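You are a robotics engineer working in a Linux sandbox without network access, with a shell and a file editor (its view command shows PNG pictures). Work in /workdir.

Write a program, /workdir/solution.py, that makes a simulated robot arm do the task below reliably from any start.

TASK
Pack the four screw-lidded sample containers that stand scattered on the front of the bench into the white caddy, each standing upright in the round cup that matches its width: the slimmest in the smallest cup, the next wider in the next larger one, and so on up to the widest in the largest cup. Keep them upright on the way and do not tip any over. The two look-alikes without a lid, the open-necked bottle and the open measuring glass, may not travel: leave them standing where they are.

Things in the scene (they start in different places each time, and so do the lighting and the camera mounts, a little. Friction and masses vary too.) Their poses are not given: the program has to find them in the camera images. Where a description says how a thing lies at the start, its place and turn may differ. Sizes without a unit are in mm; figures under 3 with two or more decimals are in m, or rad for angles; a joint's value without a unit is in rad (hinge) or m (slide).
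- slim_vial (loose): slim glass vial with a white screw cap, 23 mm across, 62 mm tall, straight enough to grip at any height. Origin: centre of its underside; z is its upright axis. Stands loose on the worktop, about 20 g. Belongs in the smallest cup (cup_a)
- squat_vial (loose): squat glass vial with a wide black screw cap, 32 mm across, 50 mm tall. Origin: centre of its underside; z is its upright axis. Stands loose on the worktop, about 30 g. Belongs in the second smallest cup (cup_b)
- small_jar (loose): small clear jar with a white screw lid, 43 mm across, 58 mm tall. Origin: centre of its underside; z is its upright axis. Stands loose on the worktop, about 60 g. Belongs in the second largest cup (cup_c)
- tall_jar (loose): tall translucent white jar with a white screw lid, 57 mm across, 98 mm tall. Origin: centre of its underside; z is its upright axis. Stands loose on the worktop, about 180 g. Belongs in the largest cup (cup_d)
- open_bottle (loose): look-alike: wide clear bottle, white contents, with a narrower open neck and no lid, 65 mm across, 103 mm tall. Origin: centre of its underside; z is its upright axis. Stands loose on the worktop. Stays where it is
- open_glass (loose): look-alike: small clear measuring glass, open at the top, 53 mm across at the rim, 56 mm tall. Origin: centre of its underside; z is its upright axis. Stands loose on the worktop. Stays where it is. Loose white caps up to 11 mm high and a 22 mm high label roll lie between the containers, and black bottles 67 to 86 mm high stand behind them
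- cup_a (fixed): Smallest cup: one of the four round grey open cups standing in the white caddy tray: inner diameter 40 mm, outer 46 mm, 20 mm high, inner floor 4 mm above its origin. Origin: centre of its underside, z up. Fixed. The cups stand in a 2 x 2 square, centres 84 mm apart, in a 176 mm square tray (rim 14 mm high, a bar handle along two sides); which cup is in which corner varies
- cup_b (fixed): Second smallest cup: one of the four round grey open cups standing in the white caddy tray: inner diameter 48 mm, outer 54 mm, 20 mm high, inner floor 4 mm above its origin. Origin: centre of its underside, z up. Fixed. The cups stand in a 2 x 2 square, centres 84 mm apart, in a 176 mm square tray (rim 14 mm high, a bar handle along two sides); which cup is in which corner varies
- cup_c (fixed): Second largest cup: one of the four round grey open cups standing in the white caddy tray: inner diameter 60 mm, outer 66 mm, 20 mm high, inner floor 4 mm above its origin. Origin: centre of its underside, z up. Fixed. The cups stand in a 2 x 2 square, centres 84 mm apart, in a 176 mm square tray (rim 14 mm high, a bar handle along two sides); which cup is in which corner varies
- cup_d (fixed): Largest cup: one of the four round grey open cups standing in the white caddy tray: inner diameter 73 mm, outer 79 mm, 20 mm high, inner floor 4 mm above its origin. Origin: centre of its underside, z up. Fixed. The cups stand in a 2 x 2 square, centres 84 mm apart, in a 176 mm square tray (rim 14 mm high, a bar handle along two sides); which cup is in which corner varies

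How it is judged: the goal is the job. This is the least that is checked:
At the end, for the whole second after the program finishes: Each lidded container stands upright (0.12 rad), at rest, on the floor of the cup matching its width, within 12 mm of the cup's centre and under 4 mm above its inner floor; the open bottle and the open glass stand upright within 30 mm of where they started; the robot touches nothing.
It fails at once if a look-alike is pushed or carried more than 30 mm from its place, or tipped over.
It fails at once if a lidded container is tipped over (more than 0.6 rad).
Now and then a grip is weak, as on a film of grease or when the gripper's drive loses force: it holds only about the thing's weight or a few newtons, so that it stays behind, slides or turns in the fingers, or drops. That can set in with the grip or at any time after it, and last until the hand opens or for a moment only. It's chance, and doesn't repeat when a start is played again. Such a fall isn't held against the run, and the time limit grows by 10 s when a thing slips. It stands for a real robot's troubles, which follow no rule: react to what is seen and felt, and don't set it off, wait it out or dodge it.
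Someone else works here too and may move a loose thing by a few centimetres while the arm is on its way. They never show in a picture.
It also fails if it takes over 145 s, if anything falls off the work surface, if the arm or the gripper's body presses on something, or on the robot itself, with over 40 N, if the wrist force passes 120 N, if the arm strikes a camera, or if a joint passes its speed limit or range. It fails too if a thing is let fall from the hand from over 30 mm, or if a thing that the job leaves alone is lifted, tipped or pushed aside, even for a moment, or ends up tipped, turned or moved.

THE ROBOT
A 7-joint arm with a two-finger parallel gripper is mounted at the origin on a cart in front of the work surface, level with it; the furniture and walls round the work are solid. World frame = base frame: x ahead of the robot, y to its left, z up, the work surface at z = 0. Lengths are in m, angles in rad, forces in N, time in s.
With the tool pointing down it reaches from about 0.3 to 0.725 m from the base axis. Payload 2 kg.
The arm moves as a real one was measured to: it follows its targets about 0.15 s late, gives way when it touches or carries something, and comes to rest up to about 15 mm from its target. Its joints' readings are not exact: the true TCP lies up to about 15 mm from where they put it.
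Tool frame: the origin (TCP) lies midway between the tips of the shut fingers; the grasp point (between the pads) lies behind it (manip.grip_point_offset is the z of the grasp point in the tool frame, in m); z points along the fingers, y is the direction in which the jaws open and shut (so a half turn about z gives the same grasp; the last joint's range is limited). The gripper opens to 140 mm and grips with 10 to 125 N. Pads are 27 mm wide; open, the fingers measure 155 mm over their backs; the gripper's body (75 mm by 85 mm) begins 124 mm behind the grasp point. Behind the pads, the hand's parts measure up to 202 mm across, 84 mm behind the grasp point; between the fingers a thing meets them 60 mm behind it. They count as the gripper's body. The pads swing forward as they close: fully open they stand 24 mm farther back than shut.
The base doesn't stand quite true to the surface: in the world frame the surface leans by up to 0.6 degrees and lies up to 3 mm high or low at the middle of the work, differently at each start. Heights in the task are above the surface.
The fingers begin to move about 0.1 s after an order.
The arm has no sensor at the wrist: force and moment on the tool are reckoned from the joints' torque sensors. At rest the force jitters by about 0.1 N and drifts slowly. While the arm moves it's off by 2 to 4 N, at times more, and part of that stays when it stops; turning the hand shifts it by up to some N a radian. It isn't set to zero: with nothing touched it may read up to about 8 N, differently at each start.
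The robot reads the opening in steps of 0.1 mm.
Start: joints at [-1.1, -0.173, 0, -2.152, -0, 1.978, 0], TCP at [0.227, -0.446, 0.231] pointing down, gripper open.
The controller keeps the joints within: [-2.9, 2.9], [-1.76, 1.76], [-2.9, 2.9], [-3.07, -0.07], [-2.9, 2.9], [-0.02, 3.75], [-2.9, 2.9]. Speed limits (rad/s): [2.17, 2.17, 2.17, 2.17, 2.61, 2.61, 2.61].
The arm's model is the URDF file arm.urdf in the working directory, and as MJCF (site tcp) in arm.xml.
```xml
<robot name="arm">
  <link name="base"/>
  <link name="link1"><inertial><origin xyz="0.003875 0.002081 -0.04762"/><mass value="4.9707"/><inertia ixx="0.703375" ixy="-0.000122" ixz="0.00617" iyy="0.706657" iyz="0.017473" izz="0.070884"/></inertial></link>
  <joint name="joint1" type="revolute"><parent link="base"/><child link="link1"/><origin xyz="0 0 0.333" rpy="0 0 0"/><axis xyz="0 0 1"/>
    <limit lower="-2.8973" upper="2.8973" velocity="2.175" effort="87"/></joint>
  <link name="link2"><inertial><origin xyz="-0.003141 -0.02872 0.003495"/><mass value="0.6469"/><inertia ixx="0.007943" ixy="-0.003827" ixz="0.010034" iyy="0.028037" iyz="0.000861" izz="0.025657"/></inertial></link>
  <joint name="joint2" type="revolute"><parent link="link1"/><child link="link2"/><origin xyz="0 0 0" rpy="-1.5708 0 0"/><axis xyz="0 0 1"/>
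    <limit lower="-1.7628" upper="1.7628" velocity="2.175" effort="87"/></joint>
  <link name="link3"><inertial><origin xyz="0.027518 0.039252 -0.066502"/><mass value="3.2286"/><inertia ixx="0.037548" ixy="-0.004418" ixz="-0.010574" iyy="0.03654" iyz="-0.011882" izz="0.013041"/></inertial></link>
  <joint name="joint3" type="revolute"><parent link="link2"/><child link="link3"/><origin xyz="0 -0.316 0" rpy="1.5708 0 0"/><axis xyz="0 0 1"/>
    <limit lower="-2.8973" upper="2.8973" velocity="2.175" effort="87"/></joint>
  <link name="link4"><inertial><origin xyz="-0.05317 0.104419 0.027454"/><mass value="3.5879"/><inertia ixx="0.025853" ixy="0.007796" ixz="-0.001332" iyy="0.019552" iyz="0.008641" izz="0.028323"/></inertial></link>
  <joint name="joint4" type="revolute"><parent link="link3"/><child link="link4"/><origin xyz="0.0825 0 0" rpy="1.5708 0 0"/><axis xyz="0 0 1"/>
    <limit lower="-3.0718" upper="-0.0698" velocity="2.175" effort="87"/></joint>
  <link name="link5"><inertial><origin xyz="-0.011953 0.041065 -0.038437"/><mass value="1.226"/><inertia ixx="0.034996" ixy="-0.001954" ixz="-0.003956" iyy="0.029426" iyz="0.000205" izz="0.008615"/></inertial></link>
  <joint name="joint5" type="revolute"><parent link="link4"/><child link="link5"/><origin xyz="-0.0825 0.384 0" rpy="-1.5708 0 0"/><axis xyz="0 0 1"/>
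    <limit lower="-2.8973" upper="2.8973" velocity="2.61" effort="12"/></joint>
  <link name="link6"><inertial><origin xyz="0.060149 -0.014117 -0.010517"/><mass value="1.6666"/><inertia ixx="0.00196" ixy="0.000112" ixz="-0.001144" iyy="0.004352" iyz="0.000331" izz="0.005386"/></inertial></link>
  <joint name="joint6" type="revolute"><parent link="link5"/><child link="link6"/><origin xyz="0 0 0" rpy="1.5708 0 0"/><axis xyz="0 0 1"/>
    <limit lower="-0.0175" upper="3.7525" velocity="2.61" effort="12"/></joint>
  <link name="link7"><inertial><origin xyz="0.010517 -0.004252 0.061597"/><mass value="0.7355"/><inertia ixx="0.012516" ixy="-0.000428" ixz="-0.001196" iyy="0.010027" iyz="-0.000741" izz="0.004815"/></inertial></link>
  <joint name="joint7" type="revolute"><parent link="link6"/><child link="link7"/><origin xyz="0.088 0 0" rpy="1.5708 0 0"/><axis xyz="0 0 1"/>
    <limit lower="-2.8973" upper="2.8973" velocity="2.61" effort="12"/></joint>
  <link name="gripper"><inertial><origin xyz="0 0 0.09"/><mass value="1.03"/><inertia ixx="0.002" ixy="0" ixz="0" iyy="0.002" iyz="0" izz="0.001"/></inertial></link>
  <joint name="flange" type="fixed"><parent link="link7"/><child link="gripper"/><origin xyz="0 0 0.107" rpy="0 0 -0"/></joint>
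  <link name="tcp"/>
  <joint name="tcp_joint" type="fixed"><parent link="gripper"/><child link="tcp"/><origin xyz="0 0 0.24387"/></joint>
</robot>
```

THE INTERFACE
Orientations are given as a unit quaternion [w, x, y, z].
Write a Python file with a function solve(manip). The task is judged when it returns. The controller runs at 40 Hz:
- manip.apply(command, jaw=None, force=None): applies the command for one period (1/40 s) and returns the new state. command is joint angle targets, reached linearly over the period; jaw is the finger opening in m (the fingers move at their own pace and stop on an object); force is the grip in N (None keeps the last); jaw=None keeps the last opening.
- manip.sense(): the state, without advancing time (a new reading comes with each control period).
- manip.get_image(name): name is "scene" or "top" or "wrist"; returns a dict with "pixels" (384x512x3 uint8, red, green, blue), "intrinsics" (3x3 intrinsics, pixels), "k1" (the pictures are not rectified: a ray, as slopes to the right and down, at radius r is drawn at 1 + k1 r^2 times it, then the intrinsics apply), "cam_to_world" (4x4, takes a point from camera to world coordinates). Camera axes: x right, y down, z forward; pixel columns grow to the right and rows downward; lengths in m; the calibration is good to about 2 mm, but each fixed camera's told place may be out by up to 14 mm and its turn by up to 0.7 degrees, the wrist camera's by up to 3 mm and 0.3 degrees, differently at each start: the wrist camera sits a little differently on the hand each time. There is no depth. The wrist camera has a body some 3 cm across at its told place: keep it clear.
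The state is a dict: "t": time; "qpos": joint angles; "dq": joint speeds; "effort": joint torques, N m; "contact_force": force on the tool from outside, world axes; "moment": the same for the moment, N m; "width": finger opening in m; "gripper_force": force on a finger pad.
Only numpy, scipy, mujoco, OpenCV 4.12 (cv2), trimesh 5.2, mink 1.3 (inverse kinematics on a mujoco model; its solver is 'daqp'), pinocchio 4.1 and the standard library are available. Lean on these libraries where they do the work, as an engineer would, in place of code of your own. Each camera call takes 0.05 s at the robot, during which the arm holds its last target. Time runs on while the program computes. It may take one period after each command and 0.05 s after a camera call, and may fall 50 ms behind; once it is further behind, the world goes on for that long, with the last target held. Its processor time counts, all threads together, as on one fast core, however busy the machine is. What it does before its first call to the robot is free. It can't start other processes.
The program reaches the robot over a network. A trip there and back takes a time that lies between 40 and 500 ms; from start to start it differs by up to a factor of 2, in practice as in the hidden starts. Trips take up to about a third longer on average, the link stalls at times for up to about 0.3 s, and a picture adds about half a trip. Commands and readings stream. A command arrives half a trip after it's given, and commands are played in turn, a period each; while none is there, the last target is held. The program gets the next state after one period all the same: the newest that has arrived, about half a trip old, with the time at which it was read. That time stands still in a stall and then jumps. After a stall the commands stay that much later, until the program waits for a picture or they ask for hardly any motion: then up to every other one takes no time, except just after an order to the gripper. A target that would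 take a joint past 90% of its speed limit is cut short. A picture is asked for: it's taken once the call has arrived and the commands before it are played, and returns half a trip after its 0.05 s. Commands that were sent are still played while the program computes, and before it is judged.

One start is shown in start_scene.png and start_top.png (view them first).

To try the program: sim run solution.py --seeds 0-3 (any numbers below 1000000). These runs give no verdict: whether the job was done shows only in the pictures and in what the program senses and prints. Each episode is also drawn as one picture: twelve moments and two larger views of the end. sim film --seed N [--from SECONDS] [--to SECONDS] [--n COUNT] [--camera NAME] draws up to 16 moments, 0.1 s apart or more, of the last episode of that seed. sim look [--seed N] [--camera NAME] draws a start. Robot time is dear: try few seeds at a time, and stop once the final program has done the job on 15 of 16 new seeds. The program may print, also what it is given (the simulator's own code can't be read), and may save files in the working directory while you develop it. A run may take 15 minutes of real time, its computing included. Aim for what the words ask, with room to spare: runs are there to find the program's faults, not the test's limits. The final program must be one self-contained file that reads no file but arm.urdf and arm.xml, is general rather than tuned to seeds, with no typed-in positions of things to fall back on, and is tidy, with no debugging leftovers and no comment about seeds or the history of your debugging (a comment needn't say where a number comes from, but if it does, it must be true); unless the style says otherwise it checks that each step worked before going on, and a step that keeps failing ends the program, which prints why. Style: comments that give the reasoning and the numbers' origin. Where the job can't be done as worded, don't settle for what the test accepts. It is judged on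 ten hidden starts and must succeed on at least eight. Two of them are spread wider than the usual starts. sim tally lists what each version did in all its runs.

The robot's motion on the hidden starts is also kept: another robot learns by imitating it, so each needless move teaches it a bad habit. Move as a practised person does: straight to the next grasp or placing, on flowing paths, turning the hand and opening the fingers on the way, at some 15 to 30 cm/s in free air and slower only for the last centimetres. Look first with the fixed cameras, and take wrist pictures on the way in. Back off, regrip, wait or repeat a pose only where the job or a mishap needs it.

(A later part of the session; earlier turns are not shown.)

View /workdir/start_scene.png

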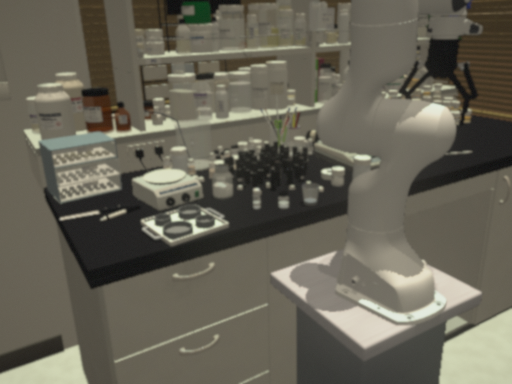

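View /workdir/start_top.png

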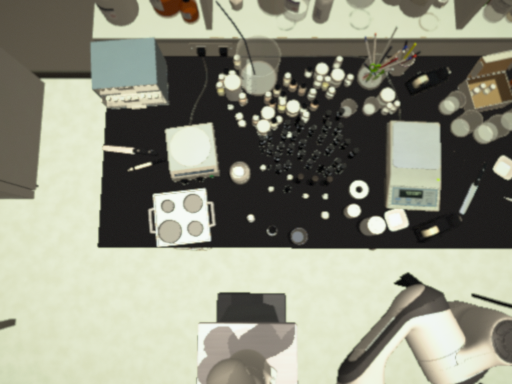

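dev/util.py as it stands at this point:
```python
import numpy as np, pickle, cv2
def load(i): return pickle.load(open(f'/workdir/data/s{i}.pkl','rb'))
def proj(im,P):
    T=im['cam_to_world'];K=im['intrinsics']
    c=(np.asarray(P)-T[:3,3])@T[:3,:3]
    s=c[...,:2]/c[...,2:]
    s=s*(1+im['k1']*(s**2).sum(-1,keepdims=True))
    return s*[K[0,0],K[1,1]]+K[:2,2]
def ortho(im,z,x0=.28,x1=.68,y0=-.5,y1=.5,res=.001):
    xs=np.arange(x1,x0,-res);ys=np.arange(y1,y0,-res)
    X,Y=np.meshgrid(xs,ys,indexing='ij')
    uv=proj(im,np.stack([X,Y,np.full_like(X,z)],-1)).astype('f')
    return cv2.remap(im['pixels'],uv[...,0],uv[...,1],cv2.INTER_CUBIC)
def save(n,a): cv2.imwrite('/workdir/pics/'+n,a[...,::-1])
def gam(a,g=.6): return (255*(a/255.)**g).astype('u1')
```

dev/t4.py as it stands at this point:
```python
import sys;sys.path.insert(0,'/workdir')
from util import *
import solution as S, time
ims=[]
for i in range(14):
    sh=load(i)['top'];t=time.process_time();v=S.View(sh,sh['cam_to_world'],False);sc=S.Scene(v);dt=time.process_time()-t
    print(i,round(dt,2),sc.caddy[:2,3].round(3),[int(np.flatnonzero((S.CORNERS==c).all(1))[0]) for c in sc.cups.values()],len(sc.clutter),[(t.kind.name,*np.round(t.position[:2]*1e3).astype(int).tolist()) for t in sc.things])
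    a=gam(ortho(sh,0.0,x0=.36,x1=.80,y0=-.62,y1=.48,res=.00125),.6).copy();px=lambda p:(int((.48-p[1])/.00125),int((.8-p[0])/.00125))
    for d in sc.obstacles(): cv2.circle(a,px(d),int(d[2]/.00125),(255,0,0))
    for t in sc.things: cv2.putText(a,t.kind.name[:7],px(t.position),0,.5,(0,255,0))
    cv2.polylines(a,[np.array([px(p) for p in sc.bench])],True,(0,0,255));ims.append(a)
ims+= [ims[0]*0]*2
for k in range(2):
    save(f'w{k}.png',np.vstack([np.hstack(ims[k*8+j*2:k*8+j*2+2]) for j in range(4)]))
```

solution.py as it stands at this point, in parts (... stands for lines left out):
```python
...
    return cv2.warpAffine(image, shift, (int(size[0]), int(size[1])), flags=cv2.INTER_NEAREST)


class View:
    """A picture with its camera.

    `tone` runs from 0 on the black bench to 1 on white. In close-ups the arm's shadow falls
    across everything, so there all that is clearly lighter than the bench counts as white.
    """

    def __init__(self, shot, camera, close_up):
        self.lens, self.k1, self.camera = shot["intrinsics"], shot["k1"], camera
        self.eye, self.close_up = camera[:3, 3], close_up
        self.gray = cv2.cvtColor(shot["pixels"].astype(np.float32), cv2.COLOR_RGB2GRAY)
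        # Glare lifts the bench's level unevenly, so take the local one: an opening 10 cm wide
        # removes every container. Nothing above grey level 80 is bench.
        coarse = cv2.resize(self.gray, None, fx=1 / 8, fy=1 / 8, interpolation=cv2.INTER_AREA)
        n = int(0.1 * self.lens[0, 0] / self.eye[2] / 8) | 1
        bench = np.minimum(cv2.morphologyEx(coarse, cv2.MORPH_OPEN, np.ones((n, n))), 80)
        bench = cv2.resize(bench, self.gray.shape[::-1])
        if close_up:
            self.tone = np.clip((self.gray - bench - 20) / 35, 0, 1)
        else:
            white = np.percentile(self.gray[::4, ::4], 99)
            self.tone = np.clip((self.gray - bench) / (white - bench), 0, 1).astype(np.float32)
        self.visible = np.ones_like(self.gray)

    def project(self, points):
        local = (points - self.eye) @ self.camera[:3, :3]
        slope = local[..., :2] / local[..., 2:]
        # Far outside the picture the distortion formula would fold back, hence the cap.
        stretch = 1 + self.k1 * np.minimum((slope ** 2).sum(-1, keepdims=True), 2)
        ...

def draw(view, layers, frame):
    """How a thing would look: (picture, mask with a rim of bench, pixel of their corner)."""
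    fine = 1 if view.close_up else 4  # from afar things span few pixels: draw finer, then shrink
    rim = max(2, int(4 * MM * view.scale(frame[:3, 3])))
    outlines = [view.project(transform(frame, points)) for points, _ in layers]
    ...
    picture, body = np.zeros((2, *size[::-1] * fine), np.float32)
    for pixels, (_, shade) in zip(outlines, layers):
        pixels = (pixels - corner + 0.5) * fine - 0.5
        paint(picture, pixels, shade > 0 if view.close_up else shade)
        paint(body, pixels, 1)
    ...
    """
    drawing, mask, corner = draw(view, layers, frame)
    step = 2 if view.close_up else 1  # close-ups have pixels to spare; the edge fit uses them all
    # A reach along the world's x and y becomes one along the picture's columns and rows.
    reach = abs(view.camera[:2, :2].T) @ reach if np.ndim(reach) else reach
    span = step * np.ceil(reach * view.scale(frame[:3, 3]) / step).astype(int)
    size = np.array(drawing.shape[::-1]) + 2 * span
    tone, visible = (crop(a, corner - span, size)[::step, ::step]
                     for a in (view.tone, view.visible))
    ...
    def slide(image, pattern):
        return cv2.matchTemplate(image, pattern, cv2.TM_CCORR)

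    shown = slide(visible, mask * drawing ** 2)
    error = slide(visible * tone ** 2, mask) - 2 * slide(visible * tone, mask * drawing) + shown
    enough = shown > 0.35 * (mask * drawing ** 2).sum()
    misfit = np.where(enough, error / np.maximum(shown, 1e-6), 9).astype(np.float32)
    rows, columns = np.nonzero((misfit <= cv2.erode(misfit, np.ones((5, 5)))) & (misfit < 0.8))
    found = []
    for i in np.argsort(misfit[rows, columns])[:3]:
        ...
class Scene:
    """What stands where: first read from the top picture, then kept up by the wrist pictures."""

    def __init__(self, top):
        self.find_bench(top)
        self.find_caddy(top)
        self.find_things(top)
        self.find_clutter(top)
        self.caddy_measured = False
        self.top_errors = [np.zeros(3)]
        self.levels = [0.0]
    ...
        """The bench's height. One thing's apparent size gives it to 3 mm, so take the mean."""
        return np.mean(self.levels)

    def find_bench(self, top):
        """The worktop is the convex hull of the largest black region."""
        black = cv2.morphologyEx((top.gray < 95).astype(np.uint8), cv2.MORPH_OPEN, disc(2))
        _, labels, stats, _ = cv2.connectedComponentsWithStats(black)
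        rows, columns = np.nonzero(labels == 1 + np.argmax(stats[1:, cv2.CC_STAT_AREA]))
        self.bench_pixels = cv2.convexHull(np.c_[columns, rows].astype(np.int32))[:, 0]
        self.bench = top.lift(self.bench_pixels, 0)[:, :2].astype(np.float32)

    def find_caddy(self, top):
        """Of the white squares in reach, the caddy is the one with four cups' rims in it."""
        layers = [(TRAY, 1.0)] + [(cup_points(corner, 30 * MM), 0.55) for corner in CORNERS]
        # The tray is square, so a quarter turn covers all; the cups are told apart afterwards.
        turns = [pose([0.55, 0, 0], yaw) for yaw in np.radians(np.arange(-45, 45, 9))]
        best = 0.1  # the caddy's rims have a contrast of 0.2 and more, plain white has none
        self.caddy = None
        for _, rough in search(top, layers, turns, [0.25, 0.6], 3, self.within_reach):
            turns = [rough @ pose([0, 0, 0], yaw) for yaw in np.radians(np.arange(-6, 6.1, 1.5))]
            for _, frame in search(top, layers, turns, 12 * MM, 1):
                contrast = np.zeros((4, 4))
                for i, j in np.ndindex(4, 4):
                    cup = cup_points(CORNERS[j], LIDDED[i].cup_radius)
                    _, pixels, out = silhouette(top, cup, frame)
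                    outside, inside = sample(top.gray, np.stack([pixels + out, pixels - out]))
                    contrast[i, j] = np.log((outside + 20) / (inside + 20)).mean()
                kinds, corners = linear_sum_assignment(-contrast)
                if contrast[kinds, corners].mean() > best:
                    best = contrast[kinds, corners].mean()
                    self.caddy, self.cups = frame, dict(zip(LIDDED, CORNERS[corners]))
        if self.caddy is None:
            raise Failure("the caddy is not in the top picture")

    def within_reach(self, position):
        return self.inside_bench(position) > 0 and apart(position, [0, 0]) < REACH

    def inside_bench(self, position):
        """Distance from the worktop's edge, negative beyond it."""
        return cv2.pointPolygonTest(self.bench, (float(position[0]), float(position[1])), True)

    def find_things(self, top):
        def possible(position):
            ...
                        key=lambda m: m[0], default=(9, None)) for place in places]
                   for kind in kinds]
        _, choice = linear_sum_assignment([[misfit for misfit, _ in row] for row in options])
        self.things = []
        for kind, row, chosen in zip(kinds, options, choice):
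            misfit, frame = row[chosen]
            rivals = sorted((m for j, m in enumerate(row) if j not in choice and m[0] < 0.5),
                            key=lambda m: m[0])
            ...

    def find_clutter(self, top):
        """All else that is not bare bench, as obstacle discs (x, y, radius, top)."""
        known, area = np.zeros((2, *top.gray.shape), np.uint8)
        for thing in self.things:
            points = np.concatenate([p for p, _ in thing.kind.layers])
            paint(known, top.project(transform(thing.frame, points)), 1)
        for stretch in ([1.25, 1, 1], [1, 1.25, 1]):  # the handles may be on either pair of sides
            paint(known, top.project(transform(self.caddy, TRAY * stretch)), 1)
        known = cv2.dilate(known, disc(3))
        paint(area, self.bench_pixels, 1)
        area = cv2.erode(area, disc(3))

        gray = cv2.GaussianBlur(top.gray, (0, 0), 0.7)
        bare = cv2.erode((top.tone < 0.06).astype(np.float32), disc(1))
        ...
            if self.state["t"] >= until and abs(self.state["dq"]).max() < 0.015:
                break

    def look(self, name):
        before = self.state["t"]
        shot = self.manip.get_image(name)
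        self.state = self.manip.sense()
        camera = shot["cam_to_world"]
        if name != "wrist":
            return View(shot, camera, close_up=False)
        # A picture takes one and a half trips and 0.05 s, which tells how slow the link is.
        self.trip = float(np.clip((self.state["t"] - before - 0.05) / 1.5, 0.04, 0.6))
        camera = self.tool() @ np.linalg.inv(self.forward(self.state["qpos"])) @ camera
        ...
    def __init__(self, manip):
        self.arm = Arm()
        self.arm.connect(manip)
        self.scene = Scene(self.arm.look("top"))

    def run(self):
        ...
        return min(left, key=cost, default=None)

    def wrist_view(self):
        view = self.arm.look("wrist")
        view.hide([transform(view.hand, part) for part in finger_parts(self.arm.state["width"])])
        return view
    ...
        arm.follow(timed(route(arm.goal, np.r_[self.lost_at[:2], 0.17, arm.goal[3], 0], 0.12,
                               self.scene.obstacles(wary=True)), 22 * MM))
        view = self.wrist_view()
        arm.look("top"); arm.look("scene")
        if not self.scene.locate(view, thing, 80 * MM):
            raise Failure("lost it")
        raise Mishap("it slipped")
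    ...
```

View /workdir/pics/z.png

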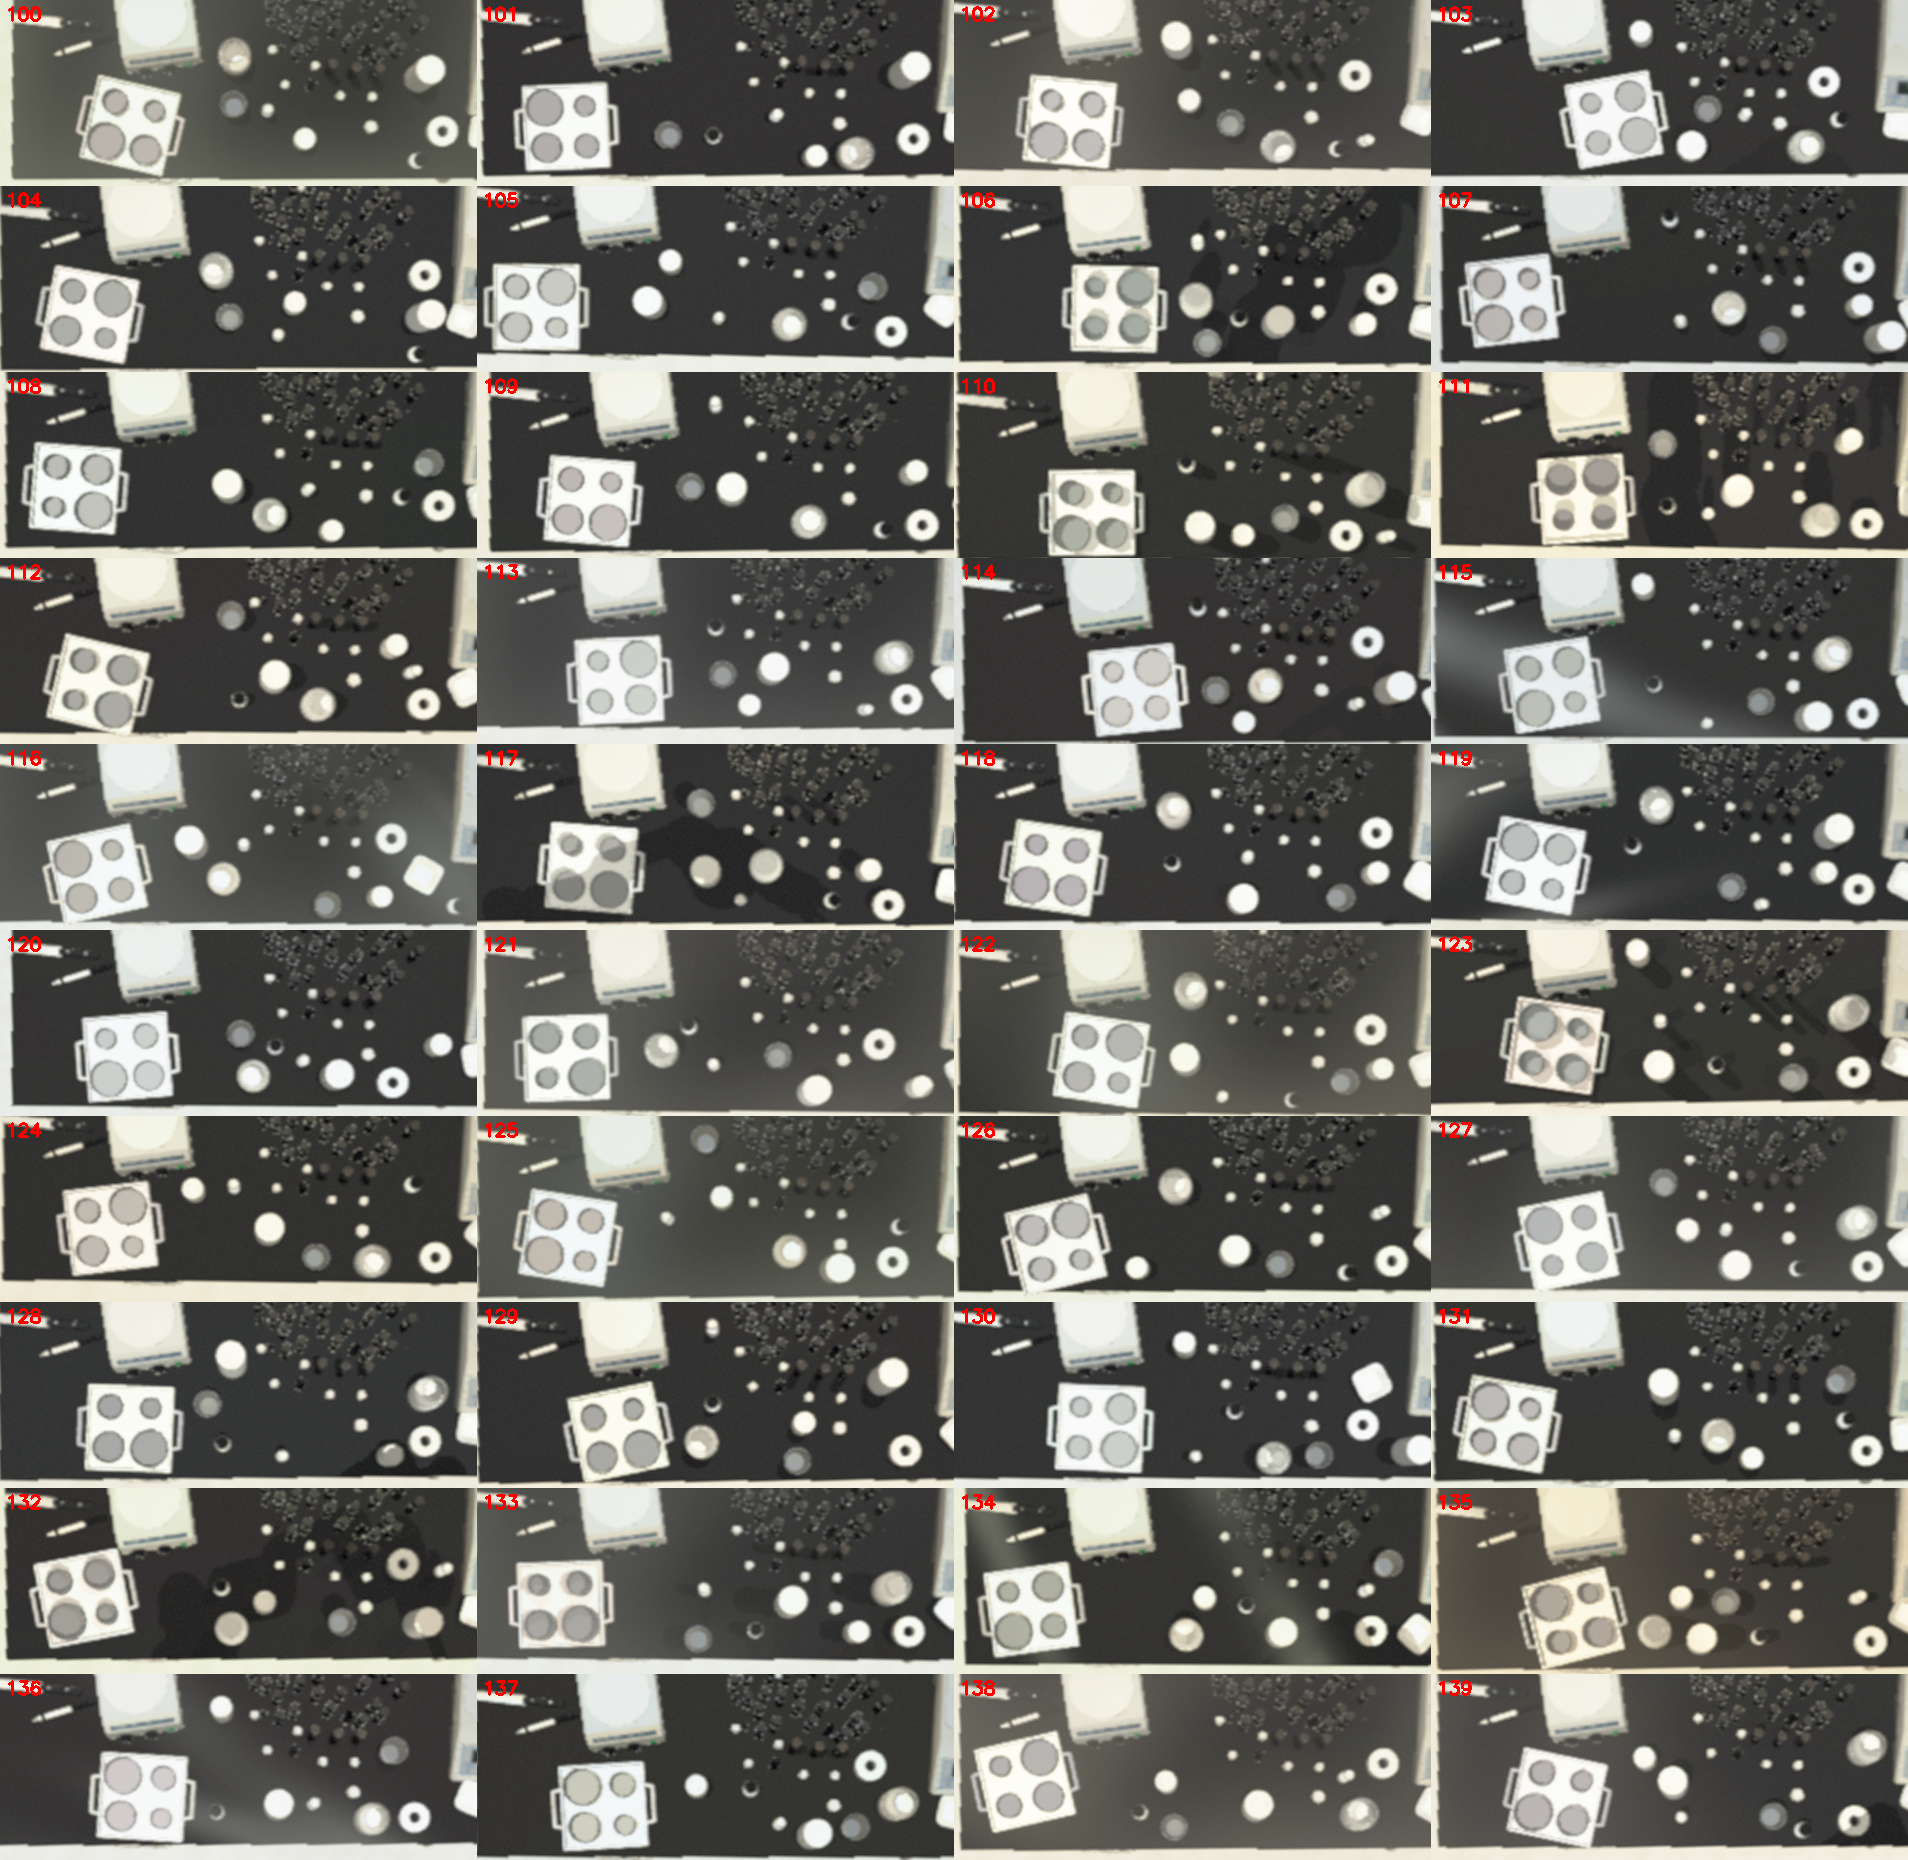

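```bash
cd /workdir; python - <<'EOF'
s=open('solution.py').read()
a=s.index("class View:");b=s.index("    def project(self, points):")
s=s[:a]+'''class View:
    """A picture with its camera.

    `tone` runs from 0 on the black bench to 1 on white. A stark view counts all that is clearly
    lighter than the bench as white. That suits things which span many pixels: their outline says
    enough, and the arm's shadow across them no longer matters.
    """

    def __init__(self, shot, camera, stark):
        self.lens, self.k1, self.camera = shot["intrinsics"], shot["k1"], camera
        self.eye, self.stark = camera[:3, 3], stark
        self.gray = cv2.cvtColor(shot["pixels"].astype(np.float32), cv2.COLOR_RGB2GRAY)
        # Glare lifts the bench's level unevenly, so take the local one: an opening 10 cm wide
        # removes every container. It leaves the tray and the floor, hence the ceiling.
        coarse = cv2.resize(self.gray, None, fx=1 / 8, fy=1 / 8, interpolation=cv2.INTER_AREA)
        n = int(0.1 * self.lens[0, 0] / self.eye[2] / 8) | 1
        bench = np.minimum(cv2.morphologyEx(coarse, cv2.MORPH_OPEN, np.ones((n, n))),
                           np.percentile(coarse, 15) + 45)
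        bench = cv2.resize(bench, self.gray.shape[::-1])
        if stark:
            tone = (self.gray - bench - 15) / 35
        else:
            tone = (self.gray - bench) / (np.percentile(self.gray[::4, ::4], 99) - bench)
        self.tone = np.clip(tone, 0, 1).astype(np.float32)
        self.visible = np.ones_like(self.gray)

'''+s[b:]
s=s.replace("view.close_up","view.stark").replace("close_up=","stark=")
a=s.index("    shown = slide(visible, mask * drawing ** 2)");b=s.index("    rows, columns = np.nonzero((misfit")
s=s[:a]+'''    tone = tone * visible
    shown = np.maximum(slide(visible, mask * drawing ** 2), 1e-6)
    overlap, energy = slide(tone, mask * drawing), slide(tone ** 2, mask)
    # Shadow dims a thing to about half, so the drawing may be dimmed to match.
    gain = 1.0 if view.stark else np.clip(overlap / shown, 0.45, 1.15)
    misfit = (energy - 2 * gain * overlap) / (gain ** 2 * shown) + 1
    misfit[shown < 0.35 * (mask * drawing ** 2).sum()] = 1
'''+s[b:]
a=s.index("    def __init__(self, top):");b=s.index("        self.caddy_measured = False")
s=s[:a]+'''    def __init__(self, shot):
        top, stark = (View(shot, shot["cam_to_world"], stark) for stark in (False, True))
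        self.find_bench(top)
        for view in top, stark:
            view.tone *= self.bench_area  # the white floor must not pass for a thing
        self.find_caddy(stark)
        self.find_things(top)
        self.find_clutter(top)
'''+s[b:]
a=s.index("    def find_bench(self, top):");b=s.index("    def within_reach")
s=s[:a]+'''    def find_bench(self, top):
        """The worktop is the convex hull of the largest dark region."""
        _, dark = cv2.threshold(top.gray.astype(np.uint8), 0, 1,
                                cv2.THRESH_BINARY_INV | cv2.THRESH_OTSU)
        _, labels, stats, _ = cv2.connectedComponentsWithStats(
            cv2.morphologyEx(dark, cv2.MORPH_OPEN, disc(2)))
        rows, columns = np.nonzero(labels == 1 + np.argmax(stats[1:, cv2.CC_STAT_AREA]))
        outline = cv2.convexHull(np.c_[columns, rows].astype(np.int32))[:, 0]
        self.bench = top.lift(outline, 0)[:, :2].astype(np.float32)
        self.bench_area = np.zeros_like(dark)
        paint(self.bench_area, outline, 1)

    def find_caddy(self, top):
        """Of the white squares in reach, the caddy is the one with four cups' rims in it."""
        def tray_edges(frame):
            return silhouette(top, TRAY, frame)[::2]

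        # The tray is square, so a quarter turn covers all; the cups are told apart afterwards.
        turns = [pose([0.55, y, 0], yaw) for y in (-0.4, 0, 0.4)
                 for yaw in np.radians(np.arange(-45, 45, 9))]
        best = 0.1  # the caddy's rims have a contrast of 0.2 and more, plain white has none
        self.caddy = None
        for _, rough in search(top, [(TRAY, 1.0)], turns, 0.2, 5, self.within_reach):
            frame, _ = fit(top, tray_edges, rough, [0.02, 0.02, 0, 0, 0, 0.2], (4, 3, 2, 2))
            contrast = np.zeros((4, 4))
            for i, j in np.ndindex(4, 4):
                _, pixels, out = silhouette(top, cup_points(CORNERS[j], LIDDED[i].cup_radius), frame)
                outside, inside = sample(top.gray, np.stack([pixels + out, pixels - out]))
                contrast[i, j] = np.log((outside + 20) / (inside + 20)).mean()
            kinds, corners = linear_sum_assignment(-contrast)
            DBG.append((round(_ if False else 0),frame[:2,3].round(2),contrast[kinds, corners].round(2),contrast))
            if contrast[kinds, corners].mean() > best:
                best = contrast[kinds, corners].mean()
                self.caddy, self.cups = frame, dict(zip(LIDDED, CORNERS[corners]))
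        if self.caddy is None:
            raise Failure("the caddy is not in the top picture")

'''+s[b:]
s=s.replace("""    # A reach along the world's x and y becomes one along the picture's columns and rows.
    reach = abs(view.camera[:2, :2].T) @ reach if np.ndim(reach) else reach
    span = step * np.ceil(reach * view.scale(frame[:3, 3]) / step).astype(int)
""","""    span = step * int(np.ceil(reach * view.scale(frame[:3, 3]) / step))
""")
s=s.replace("""        known, area = np.zeros((2, *top.gray.shape), np.uint8)
""","""        known = np.zeros_like(self.bench_area)
""").replace("""        paint(area, self.bench_pixels, 1)
        area = cv2.erode(area, disc(3))
""","""        area = cv2.erode(self.bench_area, disc(3))
""")
s=s.replace("        self.things = []\n","        self.things = []\n        DBG.append(np.array([[m for m,_ in r] for r in options]))\n").replace("MM = 1e-3\n","MM = 1e-3\nDBG=[]\n")
s=s.replace("""    def look(self, name):
        before = self.state["t"]
        shot = self.manip.get_image(name)
        self.state = self.manip.sense()
        camera = shot["cam_to_world"]
        if name != "wrist":
            return View(shot, camera, stark=False)
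""","""    def look(self):
        before = self.state["t"]
        shot = self.manip.get_image("wrist")
        self.state = self.manip.sense()
        camera = shot["cam_to_world"]
""").replace('Scene(self.arm.look("top"))','Scene(manip.get_image("top"))').replace('self.arm.look("wrist")','self.arm.look()').replace("""        arm.look("top"); arm.look("scene")\n""","")
open('solution.py','w').write(s)
EOF
cat > dev/t4.py <<'EOF'
import sys;sys.path.insert(0,'/workdir')
from util import *
import solution as S, time, itertools
from scipy.optimize import linear_sum_assignment as lsa
ims=[]
seeds=list(range(14))+[20]+list(range(100,140))
for i in seeds:
    sh=load(i)['top'];t=time.process_time();
    if hasattr(S,'DBG'): S.DBG.clear()
    try: sc=S.Scene(sh)
    except S.Failure as e: print(i,e);continue
    dt=time.process_time()-t
    if hasattr(S,'DBG'):
      C=S.DBG[-1];r,c=lsa(C);marg=[]
      for k in range(4):
        D=C.copy();D[k,c[k]]=99;marg.append(D[lsa(D)].sum()-C[r,c].sum())
      cad=sorted(S.DBG[:-1],key=lambda d:-d[2].mean());P=sorted(cad[0][3][range(4),p].sum() for p in itertools.permutations(range(4)))
      print(i,round(dt,2),len(sc.clutter),'mis',C[r,c].round(3),'marg',np.round(marg,3),'caddy %.2f %.2f perm %.2f'%(cad[0][2].mean(),max([d[2].mean() for d in cad if np.linalg.norm(d[1]-cad[0][1])>.03]+[0]),P[-1]-P[-2]))
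    res=.0021;a=gam(ortho(sh,0.0,x0=.37,x1=.76,y0=-.5,y1=.5,res=res),.75).copy();px=lambda p:(int((.5-p[1])/res),int((.76-p[0])/res))
    for d in sc.obstacles(): cv2.circle(a,px(d),int(d[2]/res) if d[2]>.006 else 0,(255,0,0))
    for t in sc.things: cv2.putText(a,t.kind.name.replace('open ','').replace('label ','')[:2],px(t.position+[.01,-.02,0]),0,.5,(0,255,0))
    cv2.putText(a,str(i),(5,20),0,.6,(255,255,0),2)
    cv2.polylines(a,[np.array([px(p) for p in sc.bench])],True,(0,0,255));ims.append(a)
ims+= [ims[0]*0]*(56-len(ims))
for k in range(2):
    save(f'w{k}.png',np.vstack([np.hstack(ims[k*28+j*4:k*28+j*4+4]) for j in range(7)]))
EOF
cd dev; python t4.py
```

```text
0 0.38 708 mis [0.023 0.108 0.022 0.015 0.077 0.021 0.069] marg [0.074 0.394 0.156 0.101] caddy 0.39 0.23 perm 0.31
1 0.3 850 mis [0.021 0.026 0.014 0.002 0.034 0.019 0.022] marg [0.034 0.381 0.271 0.072] caddy 0.44 0.07 perm 0.48
2 0.33 717 mis [0.015 0.05  0.009 0.015 0.072 0.022 0.019] marg [0.096 0.418 0.357 0.069] caddy 0.29 0.03 perm 0.17
3 0.29 735 mis [0.031 0.13  0.014 0.004 0.066 0.018 0.036] marg [0.013 0.288 0.164 0.094] caddy 0.30 0.05 perm 0.36
4 0.39 789 mis [0.021 0.103 0.006 0.007 0.017 0.02  0.04 ] marg [0.085 0.337 0.312 0.041] caddy 0.36 0.06 perm 0.45
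5 0.31 764 mis [0.03  0.06  0.005 0.009 0.03  0.018 0.031] marg [0.077 0.409 0.279 0.039] caddy 0.34 0.14 perm 0.41
6 0.4 652 mis [0.021 0.086 0.009 0.01  0.036 0.01  0.037] marg [0.044 0.4   0.246 0.092] caddy 0.38 0.00 perm 0.48
7 0.33 744 mis [0.022 0.048 0.005 0.009 0.027 0.021 0.03 ] marg [0.075 0.483 0.297 0.051] caddy 0.40 0.17 perm 0.41
8 0.43 743 mis [0.026 0.085 0.011 0.007 0.01  0.034 0.027] marg [0.054 0.395 0.371 0.068] caddy 0.31 0.00 perm 0.37
9 0.36 687 mis [0.038 0.037 0.014 0.004 0.038 0.021 0.036] marg [0.033 0.474 0.248 0.078] caddy 0.32 0.04 perm 0.36
10 0.4 754 mis [0.024 0.056 0.005 0.013 0.04  0.021 0.037] marg [0.026 0.436 0.23  0.026] caddy 0.36 0.05 perm 0.36
11 0.44 881 mis [0.019 0.019 0.008 0.008 0.04  0.015 0.03 ] marg [0.089 0.358 0.309 0.09 ] caddy 0.38 0.10 perm 0.25
12 0.41 773 mis [0.022 0.098 0.01  0.009 0.018 0.025 0.041] marg [0.062 0.346 0.306 0.063] caddy 0.41 0.11 perm 0.43
13 0.41 634 mis [0.036 0.159 0.025 0.003 0.023 0.014 0.038] marg [0.061 0.352 0.282 0.052] caddy 0.42 0.10 perm 0.49
20 0.37 774 mis [0.036 0.212 0.024 0.023 0.092 0.105 0.032] marg [0.1   0.32  0.496 0.019] caddy 0.39 0.07 perm 0.32
100 0.36 663 mis [0.036 0.013 0.009 0.012 0.038 0.024 0.037] marg [0.074 0.468 0.279 0.109] caddy 0.33 0.17 perm 0.26
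101 0.35 738 mis [0.02  0.134 0.004 0.009 0.049 0.017 0.037] marg [0.079 0.331 0.282 0.119] caddy 0.41 0.17 perm 0.41
102 0.35 652 mis [0.033 0.05  0.006 0.01  0.12  0.014 0.027] marg [0.038 0.441 0.171 0.079] caddy 0.30 0.06 perm 0.21
103 0.35 763 mis [0.015 0.064 0.013 0.01  0.017 0.018 0.037] marg [0.059 0.387 0.334 0.056] caddy 0.34 0.16 perm 0.38
104 0.36 831 mis [0.037 0.069 0.017 0.012 0.026 0.014 0.034] marg [0.022 0.394 0.403 0.167] caddy 0.42 0.17 perm 0.42
105 0.39 722 mis [0.014 0.031 0.011 0.01  0.018 0.028 0.022] marg [0.066 0.425 0.314 0.052] caddy 0.39 0.00 perm 0.49
106 0.4 766 mis [0.036 0.062 0.015 0.009 0.046 0.032 0.025] marg [0.027 0.324 0.31  0.077] caddy 0.35 0.00 perm 0.23
107 0.38 749 mis [0.023 0.03  0.013 0.015 0.033 0.02  0.04 ] marg [0.062 0.502 0.337 0.151] caddy 0.37 0.08 perm 0.41
108 0.43 738 mis [0.033 0.015 0.019 0.016 0.059 0.018 0.026] marg [0.035 0.355 0.209 0.049] caddy 0.41 0.00 perm 0.41
109 0.4 753 mis [0.025 0.039 0.011 0.004 0.034 0.019 0.018] marg [0.07  0.425 0.298 0.041] caddy 0.40 0.09 perm 0.48
110 0.44 888 mis [0.013 0.097 0.013 0.018 0.048 0.049 0.033] marg [0.059 0.355 0.084 0.084] caddy 0.34 0.09 perm 0.22
111 0.42 821 mis [0.069 0.162 0.037 0.028 0.047 0.084 0.018] marg [0.041 0.325 0.408 0.049] caddy 0.38 0.00 perm 0.25
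112 0.44 766 mis [0.04  0.117 0.016 0.017 0.029 0.019 0.022] marg [0.032 0.332 0.257 0.035] caddy 0.41 0.12 perm 0.32
113 0.4 651 mis [0.021 0.074 0.007 0.01  0.023 0.02  0.061] marg [0.025 0.402 0.287 0.056] caddy 0.32 0.11 perm 0.45
114 0.41 801 mis [0.016 0.036 0.018 0.004 0.017 0.026 0.018] marg [0.102 0.427 0.349 0.106] caddy 0.29 0.13 perm 0.37
115 0.41 774 mis [0.07  0.127 0.017 0.025 0.01  0.015 0.029] marg [0.009 0.435 0.331 0.083] caddy 0.34 0.00 perm 0.36
116 0.43 723 mis [0.013 0.025 0.013 0.013 0.015 0.045 0.049] marg [0.094 0.495 0.305 0.06 ] caddy 0.35 0.18 perm 0.41
117 0.44 834 mis [0.024 0.063 0.012 0.021 0.03  0.058 0.029] marg [0.01  0.444 0.209 0.051] caddy 0.39 0.14 perm 0.35
118 0.43 790 mis [0.03  0.077 0.009 0.005 0.021 0.029 0.025] marg [0.06  0.331 0.336 0.067] caddy 0.41 0.22 perm 0.43
119 0.38 754 mis [0.051 0.073 0.003 0.006 0.036 0.016 0.022] marg [0.013 0.378 0.224 0.091] caddy 0.40 0.06 perm 0.44
120 0.41 726 mis [0.012 0.135 0.013 0.012 0.019 0.022 0.044] marg [0.076 0.297 0.335 0.047] caddy 0.30 0.05 perm 0.38
121 0.38 722 mis [0.02  0.031 0.03  0.016 0.068 0.023 0.017] marg [0.074 0.458 0.185 0.057] caddy 0.38 0.03 perm 0.30
122 0.37 694 mis [0.032 0.099 0.018 0.007 0.05  0.025 0.041] marg [0.061 0.344 0.164 0.082] caddy 0.37 0.00 perm 0.37
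123 0.51 760 mis [0.02  0.155 0.007 0.008 0.119 0.056 0.031] marg [0.042 0.291 0.182 0.049] caddy 0.33 0.00 perm 0.22
124 0.53 649 mis [0.023 0.04  0.006 0.005 0.043 0.014 0.045] marg [0.013 0.512 0.202 0.04 ] caddy 0.40 0.09 perm 0.44
125 0.48 694 mis [0.021 0.055 0.011 0.011 0.025 0.021 0.03 ] marg [0.065 0.418 0.271 0.068] caddy 0.36 0.20 perm 0.34
126 0.41 756 mis [0.041 0.055 0.023 0.011 0.029 0.027 0.027] marg [0.033 0.412 0.302 0.058] caddy 0.35 0.17 perm 0.32
127 0.42 690 mis [0.016 0.085 0.005 0.005 0.018 0.015 0.038] marg [0.045 0.357 0.307 0.076] caddy 0.34 0.09 perm 0.35
128 0.37 747 mis [0.08  0.203 0.107 0.012 0.131 0.023 0.028] marg [0.017 0.305 0.169 0.089] caddy 0.44 0.06 perm 0.45
129 0.4 791 mis [0.018 0.101 0.016 0.01  0.062 0.018 0.042] marg [0.089 0.346 0.25  0.12 ] caddy 0.40 0.10 perm 0.35
130 0.35 769 mis [0.039 0.089 0.014 0.02  0.044 0.025 0.039] marg [0.019 0.33  0.297 0.099] caddy 0.34 0.18 perm 0.41
131 0.37 788 mis [0.038 0.02  0.024 0.014 0.036 0.019 0.03 ] marg [0.042 0.419 0.314 0.072] caddy 0.37 0.04 perm 0.29
132 0.36 687 mis [0.037 0.048 0.016 0.023 0.045 0.038 0.038] marg [0.023 0.485 0.24  0.081] caddy 0.45 0.00 perm 0.36
133 0.44 688 mis [0.017 0.07  0.013 0.01  0.029 0.032 0.019] marg [0.076 0.414 0.229 0.075] caddy 0.40 0.00 perm 0.34
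134 0.32 749 mis [0.011 0.104 0.002 0.011 0.036 0.019 0.043] marg [0.1   0.347 0.223 0.064] caddy 0.42 0.10 perm 0.41
135 0.44 755 mis [0.031 0.088 0.01  0.009 0.062 0.03  0.021] marg [0.089 0.34  0.25  0.054] caddy 0.31 0.09 perm 0.20
136 0.31 714 mis [0.014 0.125 0.013 0.007 0.03  0.022 0.044] marg [0.065 0.378 0.449 0.041] caddy 0.29 0.14 perm 0.30
137 0.42 830 mis [0.017 0.054 0.008 0.012 0.026 0.032 0.032] marg [0.062 0.423 0.348 0.073] caddy 0.32 0.11 perm 0.34
138 0.27 650 mis [0.045 0.041 0.008 0.007 0.06  0.013 0.05 ] marg [0.054 0.438 0.154 0.075] caddy 0.38 0.08 perm 0.38
139 0.36 676 mis [0.043 0.055 0.005 0.005 0.033 0.013 0.089] marg [0.019 0.411 0.255 0.063] caddy 0.35 0.00 perm 0.29
```

View /workdir/pics/w0.png

View /workdir/pics/w1.png

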